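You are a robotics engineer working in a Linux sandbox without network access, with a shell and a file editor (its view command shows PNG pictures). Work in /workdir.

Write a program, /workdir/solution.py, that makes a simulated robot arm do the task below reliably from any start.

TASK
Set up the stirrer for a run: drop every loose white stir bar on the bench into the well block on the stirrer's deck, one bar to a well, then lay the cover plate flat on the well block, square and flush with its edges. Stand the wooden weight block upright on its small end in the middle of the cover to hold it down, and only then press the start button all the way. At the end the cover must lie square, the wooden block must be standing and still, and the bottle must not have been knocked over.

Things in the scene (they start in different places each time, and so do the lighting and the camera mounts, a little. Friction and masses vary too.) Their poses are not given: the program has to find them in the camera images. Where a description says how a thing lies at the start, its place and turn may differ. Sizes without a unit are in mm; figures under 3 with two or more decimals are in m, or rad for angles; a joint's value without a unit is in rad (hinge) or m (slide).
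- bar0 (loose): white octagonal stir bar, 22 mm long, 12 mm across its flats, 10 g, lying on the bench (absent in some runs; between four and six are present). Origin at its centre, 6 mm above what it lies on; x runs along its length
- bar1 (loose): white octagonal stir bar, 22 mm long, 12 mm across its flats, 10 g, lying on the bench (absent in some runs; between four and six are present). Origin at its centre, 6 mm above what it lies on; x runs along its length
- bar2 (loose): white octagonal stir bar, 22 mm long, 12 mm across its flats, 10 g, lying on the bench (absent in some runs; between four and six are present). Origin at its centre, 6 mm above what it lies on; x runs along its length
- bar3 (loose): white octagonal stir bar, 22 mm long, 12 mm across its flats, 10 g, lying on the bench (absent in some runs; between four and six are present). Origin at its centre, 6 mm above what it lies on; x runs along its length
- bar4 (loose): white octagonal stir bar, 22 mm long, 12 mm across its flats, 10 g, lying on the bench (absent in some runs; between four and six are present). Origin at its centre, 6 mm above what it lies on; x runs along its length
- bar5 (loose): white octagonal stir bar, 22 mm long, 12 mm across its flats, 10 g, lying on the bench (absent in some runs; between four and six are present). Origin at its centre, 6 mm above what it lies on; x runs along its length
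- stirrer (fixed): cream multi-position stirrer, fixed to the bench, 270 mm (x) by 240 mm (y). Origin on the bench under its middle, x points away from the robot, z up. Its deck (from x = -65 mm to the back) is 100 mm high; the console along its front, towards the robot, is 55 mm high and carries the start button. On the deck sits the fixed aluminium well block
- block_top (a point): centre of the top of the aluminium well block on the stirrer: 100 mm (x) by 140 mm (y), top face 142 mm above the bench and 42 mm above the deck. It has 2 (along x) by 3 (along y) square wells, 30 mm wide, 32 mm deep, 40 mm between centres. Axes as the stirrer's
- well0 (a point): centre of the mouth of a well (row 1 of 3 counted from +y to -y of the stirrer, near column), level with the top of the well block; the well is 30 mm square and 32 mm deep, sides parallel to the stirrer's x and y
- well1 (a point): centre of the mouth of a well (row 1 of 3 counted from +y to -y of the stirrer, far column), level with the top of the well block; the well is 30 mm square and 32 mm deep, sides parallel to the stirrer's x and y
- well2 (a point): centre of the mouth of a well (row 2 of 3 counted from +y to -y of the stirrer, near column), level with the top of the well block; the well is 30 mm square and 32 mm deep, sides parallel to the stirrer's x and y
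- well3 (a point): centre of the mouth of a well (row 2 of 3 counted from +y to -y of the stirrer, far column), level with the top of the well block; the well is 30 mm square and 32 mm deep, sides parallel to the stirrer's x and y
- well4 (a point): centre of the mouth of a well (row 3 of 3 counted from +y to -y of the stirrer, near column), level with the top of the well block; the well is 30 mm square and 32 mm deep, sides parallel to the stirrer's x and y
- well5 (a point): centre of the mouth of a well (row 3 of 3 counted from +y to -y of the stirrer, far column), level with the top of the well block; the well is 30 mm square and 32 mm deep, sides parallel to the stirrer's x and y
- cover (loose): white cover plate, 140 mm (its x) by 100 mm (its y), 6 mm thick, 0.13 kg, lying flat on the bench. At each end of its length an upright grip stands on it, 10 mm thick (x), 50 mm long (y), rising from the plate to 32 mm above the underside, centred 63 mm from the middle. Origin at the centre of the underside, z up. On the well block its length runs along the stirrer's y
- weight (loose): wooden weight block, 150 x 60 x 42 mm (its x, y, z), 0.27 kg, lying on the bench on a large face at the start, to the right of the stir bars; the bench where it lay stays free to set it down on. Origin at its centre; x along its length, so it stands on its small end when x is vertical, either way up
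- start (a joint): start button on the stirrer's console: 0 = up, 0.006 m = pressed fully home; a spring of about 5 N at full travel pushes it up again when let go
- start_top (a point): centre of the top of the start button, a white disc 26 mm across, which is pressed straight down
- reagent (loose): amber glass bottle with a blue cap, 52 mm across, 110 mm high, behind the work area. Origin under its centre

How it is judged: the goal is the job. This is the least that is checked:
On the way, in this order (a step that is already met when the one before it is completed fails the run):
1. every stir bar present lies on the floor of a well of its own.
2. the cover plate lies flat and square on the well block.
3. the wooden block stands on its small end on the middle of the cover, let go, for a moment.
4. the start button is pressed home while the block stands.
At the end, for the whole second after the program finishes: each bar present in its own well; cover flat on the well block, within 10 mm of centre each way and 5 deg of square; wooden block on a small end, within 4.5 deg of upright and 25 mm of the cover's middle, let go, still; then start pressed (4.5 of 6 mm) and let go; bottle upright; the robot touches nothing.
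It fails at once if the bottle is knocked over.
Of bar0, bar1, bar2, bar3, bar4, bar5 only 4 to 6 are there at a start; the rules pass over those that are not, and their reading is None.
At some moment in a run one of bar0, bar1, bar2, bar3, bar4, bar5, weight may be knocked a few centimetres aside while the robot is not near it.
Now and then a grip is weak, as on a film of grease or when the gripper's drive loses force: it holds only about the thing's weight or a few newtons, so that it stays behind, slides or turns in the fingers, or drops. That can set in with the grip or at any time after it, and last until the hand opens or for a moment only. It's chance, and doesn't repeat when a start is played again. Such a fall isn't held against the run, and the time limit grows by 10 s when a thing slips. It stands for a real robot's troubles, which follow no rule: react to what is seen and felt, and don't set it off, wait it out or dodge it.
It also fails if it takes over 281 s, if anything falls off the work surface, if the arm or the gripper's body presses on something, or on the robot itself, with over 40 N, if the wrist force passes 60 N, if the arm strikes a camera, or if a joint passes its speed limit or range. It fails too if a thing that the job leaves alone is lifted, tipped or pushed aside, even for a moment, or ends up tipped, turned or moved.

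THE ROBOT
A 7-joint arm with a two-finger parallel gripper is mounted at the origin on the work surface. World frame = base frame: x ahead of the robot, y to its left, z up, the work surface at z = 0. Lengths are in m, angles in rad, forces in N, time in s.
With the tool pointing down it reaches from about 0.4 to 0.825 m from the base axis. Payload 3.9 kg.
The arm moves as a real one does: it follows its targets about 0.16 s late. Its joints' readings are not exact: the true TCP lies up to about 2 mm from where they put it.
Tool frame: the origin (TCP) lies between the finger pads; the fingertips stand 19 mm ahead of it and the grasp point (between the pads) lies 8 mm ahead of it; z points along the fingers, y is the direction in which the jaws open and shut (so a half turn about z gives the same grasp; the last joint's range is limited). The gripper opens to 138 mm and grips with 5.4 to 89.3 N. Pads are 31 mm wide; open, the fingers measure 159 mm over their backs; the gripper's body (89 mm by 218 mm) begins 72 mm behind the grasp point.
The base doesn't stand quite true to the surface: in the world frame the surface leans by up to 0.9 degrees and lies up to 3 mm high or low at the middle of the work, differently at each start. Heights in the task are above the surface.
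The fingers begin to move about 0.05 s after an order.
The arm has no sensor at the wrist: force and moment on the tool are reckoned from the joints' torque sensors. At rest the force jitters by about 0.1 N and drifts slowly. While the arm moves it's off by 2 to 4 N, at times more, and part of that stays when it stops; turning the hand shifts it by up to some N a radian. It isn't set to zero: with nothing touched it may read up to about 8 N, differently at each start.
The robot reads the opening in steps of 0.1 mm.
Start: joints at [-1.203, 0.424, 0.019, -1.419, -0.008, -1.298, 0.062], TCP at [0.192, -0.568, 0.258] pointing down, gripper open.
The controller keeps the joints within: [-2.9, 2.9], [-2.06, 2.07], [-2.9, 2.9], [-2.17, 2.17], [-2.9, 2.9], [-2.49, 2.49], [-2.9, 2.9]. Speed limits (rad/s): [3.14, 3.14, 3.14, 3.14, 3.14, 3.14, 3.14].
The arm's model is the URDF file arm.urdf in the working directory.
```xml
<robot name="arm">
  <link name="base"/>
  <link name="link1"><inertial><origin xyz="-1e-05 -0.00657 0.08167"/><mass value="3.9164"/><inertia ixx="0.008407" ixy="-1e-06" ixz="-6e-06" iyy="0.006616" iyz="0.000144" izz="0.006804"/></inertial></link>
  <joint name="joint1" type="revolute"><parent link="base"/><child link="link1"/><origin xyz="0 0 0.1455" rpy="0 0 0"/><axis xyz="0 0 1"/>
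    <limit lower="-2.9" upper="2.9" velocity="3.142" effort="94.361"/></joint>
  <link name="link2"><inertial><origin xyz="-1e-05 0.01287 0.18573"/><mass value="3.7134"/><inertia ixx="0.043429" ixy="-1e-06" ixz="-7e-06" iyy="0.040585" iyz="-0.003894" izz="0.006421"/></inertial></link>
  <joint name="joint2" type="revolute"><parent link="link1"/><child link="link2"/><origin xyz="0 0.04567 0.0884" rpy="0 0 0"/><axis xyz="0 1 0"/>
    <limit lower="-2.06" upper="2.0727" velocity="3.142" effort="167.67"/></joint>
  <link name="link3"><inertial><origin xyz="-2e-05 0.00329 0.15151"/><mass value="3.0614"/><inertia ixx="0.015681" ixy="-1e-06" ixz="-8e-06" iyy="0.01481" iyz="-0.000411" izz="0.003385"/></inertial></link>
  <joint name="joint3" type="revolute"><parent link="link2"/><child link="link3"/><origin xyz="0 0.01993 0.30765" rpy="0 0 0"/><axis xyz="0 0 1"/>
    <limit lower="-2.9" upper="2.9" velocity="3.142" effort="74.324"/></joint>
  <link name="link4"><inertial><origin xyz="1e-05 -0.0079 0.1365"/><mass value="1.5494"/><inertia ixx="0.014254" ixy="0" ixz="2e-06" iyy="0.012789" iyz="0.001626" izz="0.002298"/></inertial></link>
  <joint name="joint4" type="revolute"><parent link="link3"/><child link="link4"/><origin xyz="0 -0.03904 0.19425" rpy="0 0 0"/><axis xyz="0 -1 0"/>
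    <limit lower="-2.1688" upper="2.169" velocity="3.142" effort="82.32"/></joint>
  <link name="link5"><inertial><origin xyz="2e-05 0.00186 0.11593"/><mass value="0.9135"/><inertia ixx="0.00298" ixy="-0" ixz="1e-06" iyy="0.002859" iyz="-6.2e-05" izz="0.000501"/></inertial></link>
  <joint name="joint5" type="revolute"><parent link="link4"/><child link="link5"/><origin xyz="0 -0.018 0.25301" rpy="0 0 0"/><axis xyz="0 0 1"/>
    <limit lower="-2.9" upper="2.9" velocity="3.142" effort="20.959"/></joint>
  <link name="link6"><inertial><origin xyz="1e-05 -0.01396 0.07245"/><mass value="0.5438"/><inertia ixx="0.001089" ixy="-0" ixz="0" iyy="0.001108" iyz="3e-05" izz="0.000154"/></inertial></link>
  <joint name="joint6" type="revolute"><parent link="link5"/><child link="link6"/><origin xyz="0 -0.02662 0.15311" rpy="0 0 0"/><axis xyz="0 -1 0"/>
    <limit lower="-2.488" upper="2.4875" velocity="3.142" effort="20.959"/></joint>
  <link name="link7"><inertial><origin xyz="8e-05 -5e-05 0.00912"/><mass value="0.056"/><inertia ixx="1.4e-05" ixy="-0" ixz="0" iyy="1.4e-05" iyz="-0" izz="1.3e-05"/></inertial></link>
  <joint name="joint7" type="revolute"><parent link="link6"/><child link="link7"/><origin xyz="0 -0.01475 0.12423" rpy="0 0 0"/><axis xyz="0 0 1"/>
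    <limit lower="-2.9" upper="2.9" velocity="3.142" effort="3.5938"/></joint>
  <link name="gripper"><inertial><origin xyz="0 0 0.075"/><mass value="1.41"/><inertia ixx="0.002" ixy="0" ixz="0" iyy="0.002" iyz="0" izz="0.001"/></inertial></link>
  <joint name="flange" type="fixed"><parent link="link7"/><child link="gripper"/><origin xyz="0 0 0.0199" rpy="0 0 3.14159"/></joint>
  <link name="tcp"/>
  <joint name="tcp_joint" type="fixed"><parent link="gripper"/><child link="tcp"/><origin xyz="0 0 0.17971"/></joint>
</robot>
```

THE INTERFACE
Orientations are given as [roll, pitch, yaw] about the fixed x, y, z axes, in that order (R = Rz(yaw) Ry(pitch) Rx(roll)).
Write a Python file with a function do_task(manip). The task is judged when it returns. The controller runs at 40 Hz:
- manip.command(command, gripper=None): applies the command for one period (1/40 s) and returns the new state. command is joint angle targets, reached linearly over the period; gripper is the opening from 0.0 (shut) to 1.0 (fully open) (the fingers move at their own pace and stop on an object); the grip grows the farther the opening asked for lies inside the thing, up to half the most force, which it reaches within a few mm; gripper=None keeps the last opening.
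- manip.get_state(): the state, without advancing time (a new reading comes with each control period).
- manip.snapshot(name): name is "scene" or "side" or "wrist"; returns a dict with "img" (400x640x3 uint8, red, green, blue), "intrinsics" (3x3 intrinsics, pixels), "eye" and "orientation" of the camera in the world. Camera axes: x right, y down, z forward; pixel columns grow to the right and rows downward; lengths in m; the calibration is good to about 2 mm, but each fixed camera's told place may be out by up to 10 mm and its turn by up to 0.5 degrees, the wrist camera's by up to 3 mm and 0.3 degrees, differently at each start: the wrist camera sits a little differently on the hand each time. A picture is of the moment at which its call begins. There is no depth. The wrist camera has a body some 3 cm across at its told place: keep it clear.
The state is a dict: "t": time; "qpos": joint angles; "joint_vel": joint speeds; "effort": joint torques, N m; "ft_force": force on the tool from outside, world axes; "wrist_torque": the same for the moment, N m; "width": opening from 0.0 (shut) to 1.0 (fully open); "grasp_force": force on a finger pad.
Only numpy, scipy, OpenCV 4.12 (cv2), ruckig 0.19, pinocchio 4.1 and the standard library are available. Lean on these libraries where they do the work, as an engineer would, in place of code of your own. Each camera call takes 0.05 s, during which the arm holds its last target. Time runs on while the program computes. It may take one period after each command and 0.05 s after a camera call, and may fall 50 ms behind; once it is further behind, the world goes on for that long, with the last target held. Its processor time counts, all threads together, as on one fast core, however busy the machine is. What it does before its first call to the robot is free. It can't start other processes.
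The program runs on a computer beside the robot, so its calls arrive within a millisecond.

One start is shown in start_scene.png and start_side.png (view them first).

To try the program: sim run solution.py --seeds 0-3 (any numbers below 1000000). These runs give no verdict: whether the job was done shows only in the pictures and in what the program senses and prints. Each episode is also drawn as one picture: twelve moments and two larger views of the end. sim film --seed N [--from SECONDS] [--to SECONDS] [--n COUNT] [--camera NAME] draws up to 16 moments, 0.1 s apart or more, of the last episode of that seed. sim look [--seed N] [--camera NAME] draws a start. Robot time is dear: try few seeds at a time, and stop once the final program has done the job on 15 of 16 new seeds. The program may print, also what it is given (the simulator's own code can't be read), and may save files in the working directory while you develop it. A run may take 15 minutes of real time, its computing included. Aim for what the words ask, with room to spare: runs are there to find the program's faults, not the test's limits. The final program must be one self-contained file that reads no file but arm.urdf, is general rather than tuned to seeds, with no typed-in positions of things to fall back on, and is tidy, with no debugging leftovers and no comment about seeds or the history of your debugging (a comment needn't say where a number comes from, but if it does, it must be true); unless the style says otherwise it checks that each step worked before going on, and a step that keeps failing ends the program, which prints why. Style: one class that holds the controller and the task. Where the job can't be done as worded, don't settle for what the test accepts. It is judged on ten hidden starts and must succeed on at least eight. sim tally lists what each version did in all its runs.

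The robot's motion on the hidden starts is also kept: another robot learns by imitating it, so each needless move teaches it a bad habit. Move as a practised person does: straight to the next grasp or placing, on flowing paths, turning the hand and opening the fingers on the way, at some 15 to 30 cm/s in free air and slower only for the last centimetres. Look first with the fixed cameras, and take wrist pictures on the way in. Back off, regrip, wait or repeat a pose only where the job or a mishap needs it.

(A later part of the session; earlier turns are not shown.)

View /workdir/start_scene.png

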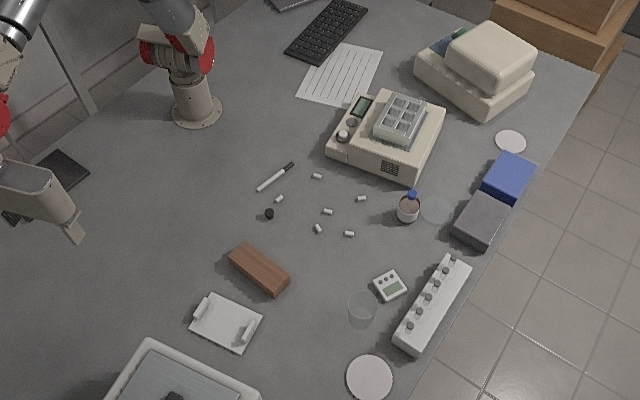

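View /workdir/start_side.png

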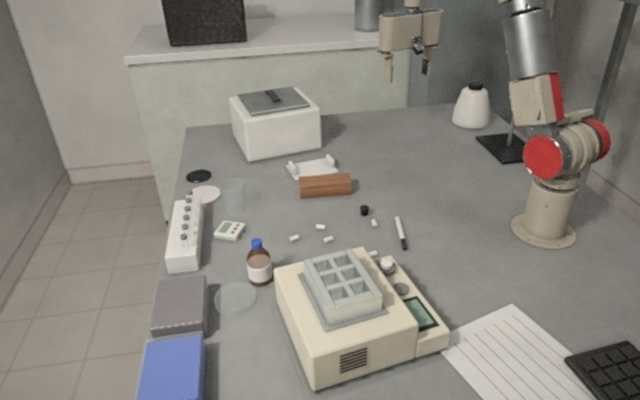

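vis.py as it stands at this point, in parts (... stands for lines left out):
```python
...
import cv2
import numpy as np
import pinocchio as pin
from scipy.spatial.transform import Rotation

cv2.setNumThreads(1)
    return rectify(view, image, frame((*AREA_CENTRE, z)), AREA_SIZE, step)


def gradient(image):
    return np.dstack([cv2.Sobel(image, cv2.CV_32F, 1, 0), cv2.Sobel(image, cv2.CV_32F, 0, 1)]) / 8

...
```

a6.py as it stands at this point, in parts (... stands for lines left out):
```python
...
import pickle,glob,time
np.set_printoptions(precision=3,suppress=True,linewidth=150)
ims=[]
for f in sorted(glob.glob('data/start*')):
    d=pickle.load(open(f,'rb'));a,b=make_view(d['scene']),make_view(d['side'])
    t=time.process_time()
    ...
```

```bash
cd /workdir; export OPENBLAS_NUM_THREADS=1; python - <<'E'
s=open('vis.py').read()
s=s[:s.index('def gradient(image)')]
s=s.replace("from scipy.spatial.transform import Rotation","from scipy import fft")
s+='''
def ring(radius, z=0.0, n=16):
    angle = np.arange(n) * 2 * np.pi / n
    return np.c_[radius * np.cos(angle), radius * np.sin(angle), np.full(n, z)]


STIRRER = [box((0.2, 0.24, 0.1), (0, 0, -0.092)), box((0.07, 0.24, 0.055), (-0.135, 0, -0.1145)),
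           box((0.1, 0.14, 0.042), (0, 0, -0.021))]
BOTTLE = np.vstack([ring(0.026), ring(0.026, 0.08), ring(0.014, 0.11)])
BAR = np.vstack([apply(frame((x, 0, 0), pitch=np.pi / 2) @ frame(yaw=np.pi / 8), ring(0.0065, n=8)) for x in (-0.011, 0.011)])


def hide(view, shapes, margin=2):
    """A copy of the view in which the given convex shapes are marked as not to be looked at."""
    free = view.free.copy()
    for corners in shapes:
        if np.min((corners - view.T[:3, 3]) @ view.T[:3, 2]) > 0.01:
            hull = cv2.convexHull(np.round(project(view, corners)).astype(np.int32))
            cv2.fillConvexPoly(free, hull, 0)
            cv2.polylines(free, [hull], True, 0, 2 * margin)
    return SimpleNamespace(**{**vars(view), "free": free})


def gradient(image):
    return (cv2.Sobel(image, cv2.CV_32F, 1, 0) + 1j * cv2.Sobel(image, cv2.CV_32F, 0, 1)) / 8


def search_flat(views, parts, z, yaws, step=0.004):
    """Score and pose of the best match of a level pattern at a height, by edge direction in all views."""
    spectra = []
    for view in views:
        image, grid = area_map(view, cv2.GaussianBlur(view.grey, (0, 0), 0.7), z, step)
        g = gradient(np.log(image + 20))
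        spectra.append(fft.fft2(g / (np.abs(g) + 0.04) * (area_map(view, view.free, z, step)[0] == 255)))
    half = int(max(np.hypot(*corners[:, :2].T).max() for corners, _ in parts) / step) + 2
    slack = np.ones((2 * int(0.02 / step) + 1,) * 2, np.uint8)
    best = (-np.inf, None)
    for yaw in yaws:
        pattern = np.zeros(image.shape, np.uint8)
        for corners, _ in parts:
            hull = cv2.convexHull(((apply(frame(yaw=yaw), corners)[:, :2] / step + half) * 16).astype(np.int32))
            cv2.fillConvexPoly(pattern, hull, 255, cv2.LINE_AA, 4)
        pattern = gradient(pattern) * parts[0][1]
        pattern = fft.fft2(pattern / np.abs(pattern).sum()).conj()
        scores = [fft.ifft2(spectrum * pattern).real.astype(np.float32) for spectrum in spectra]
        total = (scores[0] + sum(cv2.dilate(score, slack) for score in scores[1:])) / len(views)
        _, top, _, (u, v) = cv2.minMaxLoc(total[:-2 * half, :-2 * half])
        if top > best[0]:
            best = (top, frame((grid @ (u + half, v + half, 1))[:3], yaw))
    return best


def find_cap(views, z, step=0.003):
    """Place of the bottle's blue cap: the small blue spot on which the views agree."""
    maps = []
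    for view in views:
        blue, grid = area_map(view, np.clip(-view.wood, -5, 60), z, step)
        around = cv2.morphologyEx(blue, cv2.MORPH_OPEN, np.ones((int(0.05 / step),) * 2, np.uint8))
        maps.append(cv2.GaussianBlur(blue - around, (0, 0), 0.008 / step))
    total = maps[0] + sum(cv2.dilate(m, np.ones((int(0.04 / step),) * 2, np.uint8)) for m in maps[1:])
    _, top, _, (u, v) = cv2.minMaxLoc(total)
    return top / len(views), (grid @ (u, v, 1))[:2]


def find_rim(view, radius, z, step=0.0015):
    """Score and place of a thin bright level ring, as the rim of a glass shows."""
    image, grid = area_map(view, view.grey, z, step)
    ridge = np.clip(cv2.GaussianBlur(image, (0, 0), 0.7) - cv2.GaussianBlur(image, (0, 0), 2.0), -1.5, 1.5)
    n = int(radius / step) + 5
    r = np.hypot(*np.mgrid[-n:n + 1, -n:n + 1]) - radius / step
    kernel = np.exp(-r ** 2 / 2).astype(np.float32)
    _, top, _, (u, v) = cv2.minMaxLoc(cv2.filter2D(ridge, -1, kernel / kernel.sum()))
    return top, (grid @ (u, v, 1))[:2]


def find_bars(view, plane, size, step):
    """Poses of the bar-sized white spots that lie on a level patch."""
    top = plane @ frame((0, 0, 0.009))
    image, grid = rectify(view, view.grey, top, size, step)
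    free = rectify(view, view.free, top, size, step)[0] == 255
    ground = cv2.medianBlur(image.astype(np.uint8), int(0.045 / step) | 1).astype(np.float32)
    smooth = cv2.GaussianBlur(image, (0, 0), 0.003 / step)
    contrast = smooth / (ground + 5)
    peaks = (contrast > 1.1) & free & (smooth >= cv2.dilate(smooth, np.ones((int(0.016 / step) | 1,) * 2, np.uint8)))
    n = int(0.027 / step)
    bars = []
    for v, u in np.argwhere(peaks[n:-n, n:-n]) + n:
        window = np.s_[v - n:v + n + 1, u - n:u + n + 1]
        level = 0.45 * ground[v, u] + 0.55 * smooth[v, u]
        white = ((image[window] > level) & free[window]).astype(np.uint8)
        labels = cv2.connectedComponents(white, connectivity=4)[1]
        spot = np.argwhere(labels == labels[n, n])[:, ::-1]
        if not white[n, n] or len(spot) < 8:
            continue
        spread, axes = np.linalg.eigh(np.cov(spot.T) * step ** 2)
        width, length = np.sqrt(12 * spread)
        place = (grid @ (*(spot.mean(0) + (u - n, v - n)), 1))[:3] - (0, 0, 0.003)
        T = frame(place, yaw_of(plane) + np.arctan2(axes[1, 1], axes[0, 1]))
        crowd = (white.sum() - len(spot)) / white.size
        if 0.014 < length < 0.032 and 0.005 < width < 0.02:
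            bars.append((T, contrast[v, u], length, width, crowd))
    return bars


LYING = [(frame(), 0.021), (frame(roll=np.pi / 2), 0.03), (frame(pitch=np.pi / 2), 0.075)]


def wood_mask(view):
    red, green, _ = cv2.split(cv2.GaussianBlur(view.rgb, (0, 0), 0.8))
    return ((view.wood > 42) & (red > 1.2 * green) & (view.free == 255)).astype(np.uint8)


def find_weight(view, floor):
    """Overlap and pose of the wooden block, resting on any of its faces on a level floor."""
    wood = wood_mask(view) & hide(view, [], 0).free
    inside = np.zeros_like(wood)
    cv2.fillConvexPoly(inside, cv2.convexHull(project(view, box((*AREA_SIZE, 0), (*AREA_CENTRE, 0))).astype(np.int32)), 1)
    count, labels, stats, centres = cv2.connectedComponentsWithStats(cv2.morphologyEx(wood & inside, cv2.MORPH_CLOSE, np.ones((5, 5), np.uint8)))
    if count < 2:
        return 0.0, None
    k = 1 + np.argmax(stats[1:, cv2.CC_STAT_AREA])
    blob = cv2.convexHull(cv2.findNonZero((labels == k).astype(np.uint8)).astype(np.float32))
    m = cv2.moments(blob)
    ray = view.T[:3, :3] @ np.linalg.solve(view.K, (m["m10"] / m["m00"], m["m01"] / m["m00"], 1))
    best = (0.0, None)
    for rest, height in LYING:
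        place = view.T[:3, 3] + ray * (floor + height - view.T[2, 3]) / ray[2]
        for yaw in np.radians(np.arange(-90, 90, 5)):
            T = frame(place, yaw) @ rest
            hull = cv2.convexHull(project(view, apply(T, WEIGHT[0][0])).astype(np.float32))
            common = cv2.intersectConvexConvex(hull, blob)[0]
            overlap = common / (cv2.contourArea(hull) + m["m00"] - common)
            if overlap > best[0]:
                best = (overlap, T)
    return best
'''
open('vis.py','w').write(s)
E
cat > a6.py <<'E'
from vis import *
import pickle,glob,time
np.set_printoptions(precision=3,suppress=True,linewidth=150)
ims=[]
def draw(im,v,c,col): cv2.polylines(im,[cv2.convexHull((project(v,c)*2+.5).astype(np.int32))],True,col,1)
for f in sorted(glob.glob('data/start*')):
    d=pickle.load(open(f,'rb'));a,b=make_view(d['scene']),make_view(d['side'])
    t=[time.process_time()];tick=lambda:t.append(time.process_time())
    s,T=search_flat([a,b],MOUTHS,.142,np.radians(np.arange(-30,31,5)))
    T,q,_=fit_edges(a,a.grey,outline(a,T,BLOCK,3),T,[.01,.01,1e-4,1e-4,1e-4,.1],(2,2,1));tick()
    st=[apply(T,c) for c in STIRRER]
    s2,C=search_flat([hide(a,st,5)],COVER,.006,np.radians(np.arange(0,180,6)));C[2,3]=0
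    C,q2,_=fit_edges(a,a.grey,outline(a,C,COVER,3),C,[.01,.01,1e-4,1e-4,1e-4,.1],(3,2,1));tick()
    s3,cap=find_cap([a,b],.105);tick()
    s4,rim=find_rim(a,.0315,.085);tick()
    bo=BOTTLE+(*cap,0)
    s5,W=find_weight(hide(a,[bo]),0);tick()
    sh=st+[bo,apply(W,WEIGHT[0][0]),apply(C,box((.14,.1,.032),(0,0,.016)))]
    print(f[-7:-4],f'{s:.2f} {q:.2f} | {s2:.2f} {q2:.2f} | {s3:.1f} | {s4:.2f} | {s5:.2f}',np.diff(t))
    o=[]
    for v,m in((a,1),(b,5)):
        t0=time.process_time();bars=find_bars(hide(v,sh,m),frame((.56,-.03,0)),(.52,.6),.0015)
        print('   ',f'{time.process_time()-t0:.3f}',' '.join(f'[{c:.2f} {l*1e3:.0f} {w*1e3:.0f} {cr:.2f}]' for _,c,l,w,cr in bars))
        im=cv2.resize(v.rgb[...,::-1].astype(np.uint8),None,fx=2,fy=2)
        for c in sh+[ring(.0315,.085)+(*rim,0)]: draw(im,v,c,(0,255,0))
        for i,B in enumerate(bars): draw(im,v,apply(B[0],BAR*1.5),(0,0,255))
        o.append(im[250:750,320:880] if v is a else im[280:780,420:860])
    im=np.hstack(o);cv2.putText(im,f[-7:-4],(5,30),0,1,(0,255,255),2);ims.append(im)
for k in range(3): cv2.imwrite(f'm{k}.png',np.vstack([np.hstack(ims[8*k+i:8*k+i+2]) for i in range(0,8,2)]))
E
time python a6.py
```

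View /workdir/m0.png

View /workdir/m1.png

View /workdir/m2.png

```text
000 0.64 0.80 | 0.49 0.75 | 38.8 | 0.85 | 0.84 [0.108 0.069 0.013 0.062 0.042]
    0.019 [1.26 22 8 0.00] [1.27 22 8 0.00] [1.25 19 8 0.03] [1.20 21 7 0.07] [1.18 23 8 0.00] [1.28 21 7 0.00]
    0.011 [1.32 22 13 0.00] [1.47 22 14 0.00] [1.11 23 8 0.00] [1.34 23 12 0.00]
001 0.65 0.89 | 0.38 0.76 | 52.8 | 0.94 | 0.66 [0.042 0.073 0.005 0.05  0.017]
    0.010 [1.39 21 9 0.00] [1.40 22 8 0.00] [1.41 22 9 0.00] [1.38 22 10 0.00] [1.41 22 10 0.00]
    0.009 [1.38 24 11 0.00] [1.35 19 13 0.00]
002 0.57 0.83 | 0.37 0.58 | 47.7 | 0.87 | 0.90 [0.041 0.058 0.005 0.06  0.014]
    0.010 [1.44 22 9 0.00] [1.53 22 9 0.00] [1.50 22 9 0.00] [1.45 22 9 0.00] [1.62 23 9 0.00]
    0.010 [1.46 22 15 0.00] [1.44 25 12 0.00] [1.40 25 12 0.00] [1.46 22 14 0.00]
003 0.57 0.77 | 0.40 0.55 | 48.2 | 0.90 | 0.84 [0.051 0.064 0.005 0.066 0.013]
    0.011 [1.28 21 9 0.00] [1.29 24 8 0.00] [1.30 24 8 0.00] [1.38 21 10 0.00] [1.36 22 8 0.00] [1.38 22 9 0.00]
    0.009 [1.25 28 10 0.00] [1.30 22 15 0.00] [1.25 28 9 0.00]
004 0.49 0.68 | 0.42 0.90 | 46.9 | 0.81 | 0.80 [0.054 0.067 0.005 0.057 0.014]
    0.011 [1.32 21 9 0.00] [1.36 22 9 0.00] [1.42 22 10 0.00] [1.41 22 11 0.00] [1.39 22 10 0.00] [1.57 22 10 0.00] [1.47 21 10 0.00]
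    0.010 [1.23 21 9 0.00] [1.25 21 11 0.00] [1.30 20 11 0.00]
005 0.68 0.79 | 0.38 0.76 | 38.8 | 0.84 | 0.86 [0.047 0.062 0.005 0.058 0.014]
    0.011 [1.28 22 9 0.00] [1.23 22 8 0.00] [1.39 22 9 0.00] [1.39 22 8 0.00] [1.41 22 9 0.00]
    0.009 [1.37 23 11 0.00] [1.33 24 11 0.00]
006 0.57 0.87 | 0.37 0.38 | 44.6 | 0.87 | 0.86 [0.038 0.052 0.004 0.046 0.012]
    0.011 [1.27 24 18 0.05] [1.40 21 9 0.00] [1.37 20 10 0.00] [1.31 20 10 0.00] [1.41 23 10 0.00] [1.31 22 10 0.00] [1.32 23 8 0.00]
    0.009 [1.22 22 14 0.00] [1.52 19 9 0.00] [1.46 20 11 0.00] [1.36 24 10 0.00]
007 0.59 0.80 | 0.39 0.48 | 50.0 | 0.79 | 0.82 [0.057 0.067 0.005 0.059 0.013]
    0.011 [1.47 22 9 0.00] [1.36 23 8 0.00] [1.50 21 10 0.00] [1.39 22 10 0.00]
    0.012 [1.37 23 11 0.00] [1.37 22 12 0.00] [1.29 18 9 0.00] [1.24 23 10 0.00]
008 0.57 0.76 | 0.41 0.62 | 41.9 | 0.82 | 0.76 [0.06  0.057 0.005 0.047 0.011]
    0.008 [1.37 22 10 0.00] [1.50 20 10 0.00] [1.48 20 12 0.00] [1.40 19 10 0.00] [1.45 21 10 0.00]
    0.008 [1.16 21 10 0.00]
009 0.63 0.83 | 0.38 0.85 | 35.2 | 0.83 | 0.87 [0.046 0.07  0.006 0.059 0.015]
    0.012 [1.42 22 8 0.05] [1.17 21 7 0.00] [1.26 21 8 0.00] [1.13 21 6 0.00] [1.20 20 8 0.00] [1.43 21 8 0.06]
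    0.010 [1.35 21 13 0.00] [1.25 25 9 0.00] [1.29 21 11 0.00]
010 0.58 0.89 | 0.38 0.83 | 43.6 | 0.88 | 0.56 [0.049 0.064 0.005 0.057 0.015]
    0.015 [1.29 22 8 0.00] [1.19 21 8 0.00] [1.28 21 7 0.00] [1.29 21 9 0.00] [1.25 21 7 0.00]
    0.012 [1.18 24 11 0.00] [1.25 23 10 0.00] [1.27 22 10 0.00]
011 0.59 0.86 | 0.40 0.46 | 47.3 | 1.02 | 0.90 [0.054 0.065 0.006 0.074 0.016]
    0.010 [1.27 21 9 0.00] [1.32 23 8 0.00] [1.34 21 8 0.00] [1.36 14 9 0.00]
    0.015 [1.26 19 12 0.00] [1.16 19 9 0.00] [1.19 20 9 0.00]
012 0.51 0.54 | 0.36 0.57 | 42.2 | 0.84 | 0.92 [0.051 0.074 0.006 0.071 0.016]
    0.015 [1.39 24 9 0.00] [1.51 22 10 0.00] [1.33 23 9 0.00] [1.55 21 11 0.00]
    0.013 [1.19 22 9 0.00] [1.17 15 9 0.00] [1.20 23 9 0.00] [1.19 20 9 0.02]
013 0.65 0.88 | 0.35 0.80 | 39.9 | 0.87 | 0.84 [0.062 0.081 0.005 0.065 0.017]
    0.012 [1.35 22 9 0.00] [1.32 21 9 0.00] [1.22 21 9 0.00] [1.31 21 8 0.00] [1.23 22 8 0.00]
    0.011 [1.35 22 13 0.00] [1.29 26 9 0.00] [1.37 22 11 0.00] [1.41 21 13 0.00]
014 0.51 0.72 | 0.44 0.83 | 49.2 | 1.05 | 0.86 [0.065 0.09  0.007 0.072 0.017]
    0.015 [1.48 21 10 0.00] [1.37 22 9 0.00] [1.36 23 10 0.00] [1.47 21 11 0.00] [1.43 23 11 0.00] [1.44 23 9 0.00]
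    0.014 [1.29 20 8 0.00] [1.31 19 10 0.00] [1.27 23 9 0.00]
015 0.53 0.78 | 0.52 0.84 | 49.6 | 0.91 | 0.89 [0.067 0.086 0.007 0.073 0.02 ]
    0.012 [1.53 21 11 0.00] [1.50 27 10 0.00] [1.57 21 12 0.00] [1.60 21 12 0.00]
    0.010 [1.25 22 10 0.00] [1.38 21 12 0.00] [1.31 23 9 0.00]
016 0.63 0.79 | 0.34 0.71 | 45.7 | 0.86 | 0.91 [0.052 0.069 0.007 0.066 0.016]
    0.013 [1.43 22 10 0.00] [1.41 22 10 0.00] [1.35 22 10 0.00] [1.39 22 10 0.00] [1.48 22 10 0.00]
    0.013 [1.17 20 10 0.00] [1.16 22 9 0.00] [1.17 20 9 0.00] [1.16 19 9 0.00]
017 0.68 0.84 | 0.38 0.72 | 40.4 | 0.84 | 0.82 [0.043 0.063 0.005 0.061 0.016]
    0.011 [1.27 21 8 0.00] [1.20 22 8 0.00] [1.23 21 7 0.00] [1.13 18 14 0.00] [1.29 20 8 0.00] [1.22 20 8 0.01]
    0.011 [1.23 26 12 0.00] [1.23 25 9 0.00] [1.26 23 11 0.00] [1.25 20 10 0.00]
018 0.48 0.75 | 0.43 0.72 | 54.1 | 0.93 | 0.86 [0.056 0.074 0.005 0.071 0.016]
    0.012 [1.39 21 8 0.00] [1.38 22 8 0.00] [1.53 21 10 0.00] [1.48 23 10 0.00] [1.44 22 10 0.00] [1.37 23 9 0.00]
    0.010 [1.43 21 12 0.00] [1.71 21 13 0.00]
019 0.66 0.90 | 0.42 0.45 | 42.9 | 0.85 | 0.90 [0.047 0.072 0.005 0.059 0.016]
    0.011 [1.55 22 10 0.00] [1.45 23 11 0.00] [1.60 22 11 0.00] [1.48 24 10 0.00] [1.51 22 11 0.00]
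    0.011 [1.21 21 10 0.00] [1.29 21 9 0.00] [1.27 22 10 0.00] [1.22 19 8 0.00]
020 0.60 0.84 | 0.39 0.79 | 51.2 | 0.96 | 0.90 [0.066 0.079 0.005 0.057 0.015]
    0.012 [1.48 22 9 0.00] [1.51 22 9 0.00] [1.48 22 9 0.00] [1.41 22 10 0.00] [1.46 23 9 0.00]
    0.011 [1.22 19 11 0.00] [1.25 23 10 0.00] [1.20 20 9 0.00]
021 0.63 0.65 | 0.45 0.86 | 50.8 | 0.94 | 0.91 [0.044 0.069 0.007 0.067 0.016]
    0.014 [1.27 23 9 0.00] [1.32 22 8 0.00] [1.28 23 9 0.00] [1.37 21 9 0.00]
    0.013 [1.29 20 14 0.00] [1.22 20 12 0.00]
022 0.54 0.80 | 0.37 0.81 | 48.8 | 0.92 | 0.83 [0.046 0.058 0.005 0.048 0.012]
    0.009 [1.46 23 9 0.00] [1.60 21 9 0.00] [1.46 21 11 0.00] [1.40 25 9 0.00] [1.49 21 11 0.00] [1.55 22 10 0.00]
    0.008 [1.40 24 6 0.00] [1.35 27 10 0.00] [1.36 27 10 0.00] [1.41 21 14 0.00]
023 0.55 0.79 | 0.44 0.79 | 51.1 | 0.95 | 0.89 [0.055 0.07  0.007 0.062 0.015]
    0.016 [1.41 23 10 0.00] [1.35 21 8 0.00] [1.40 23 10 0.00] [1.44 22 10 0.00]
    0.010 [1.33 23 9 0.00]

real	0m14.517s
user	0m7.045s
sys	0m6.555s
```

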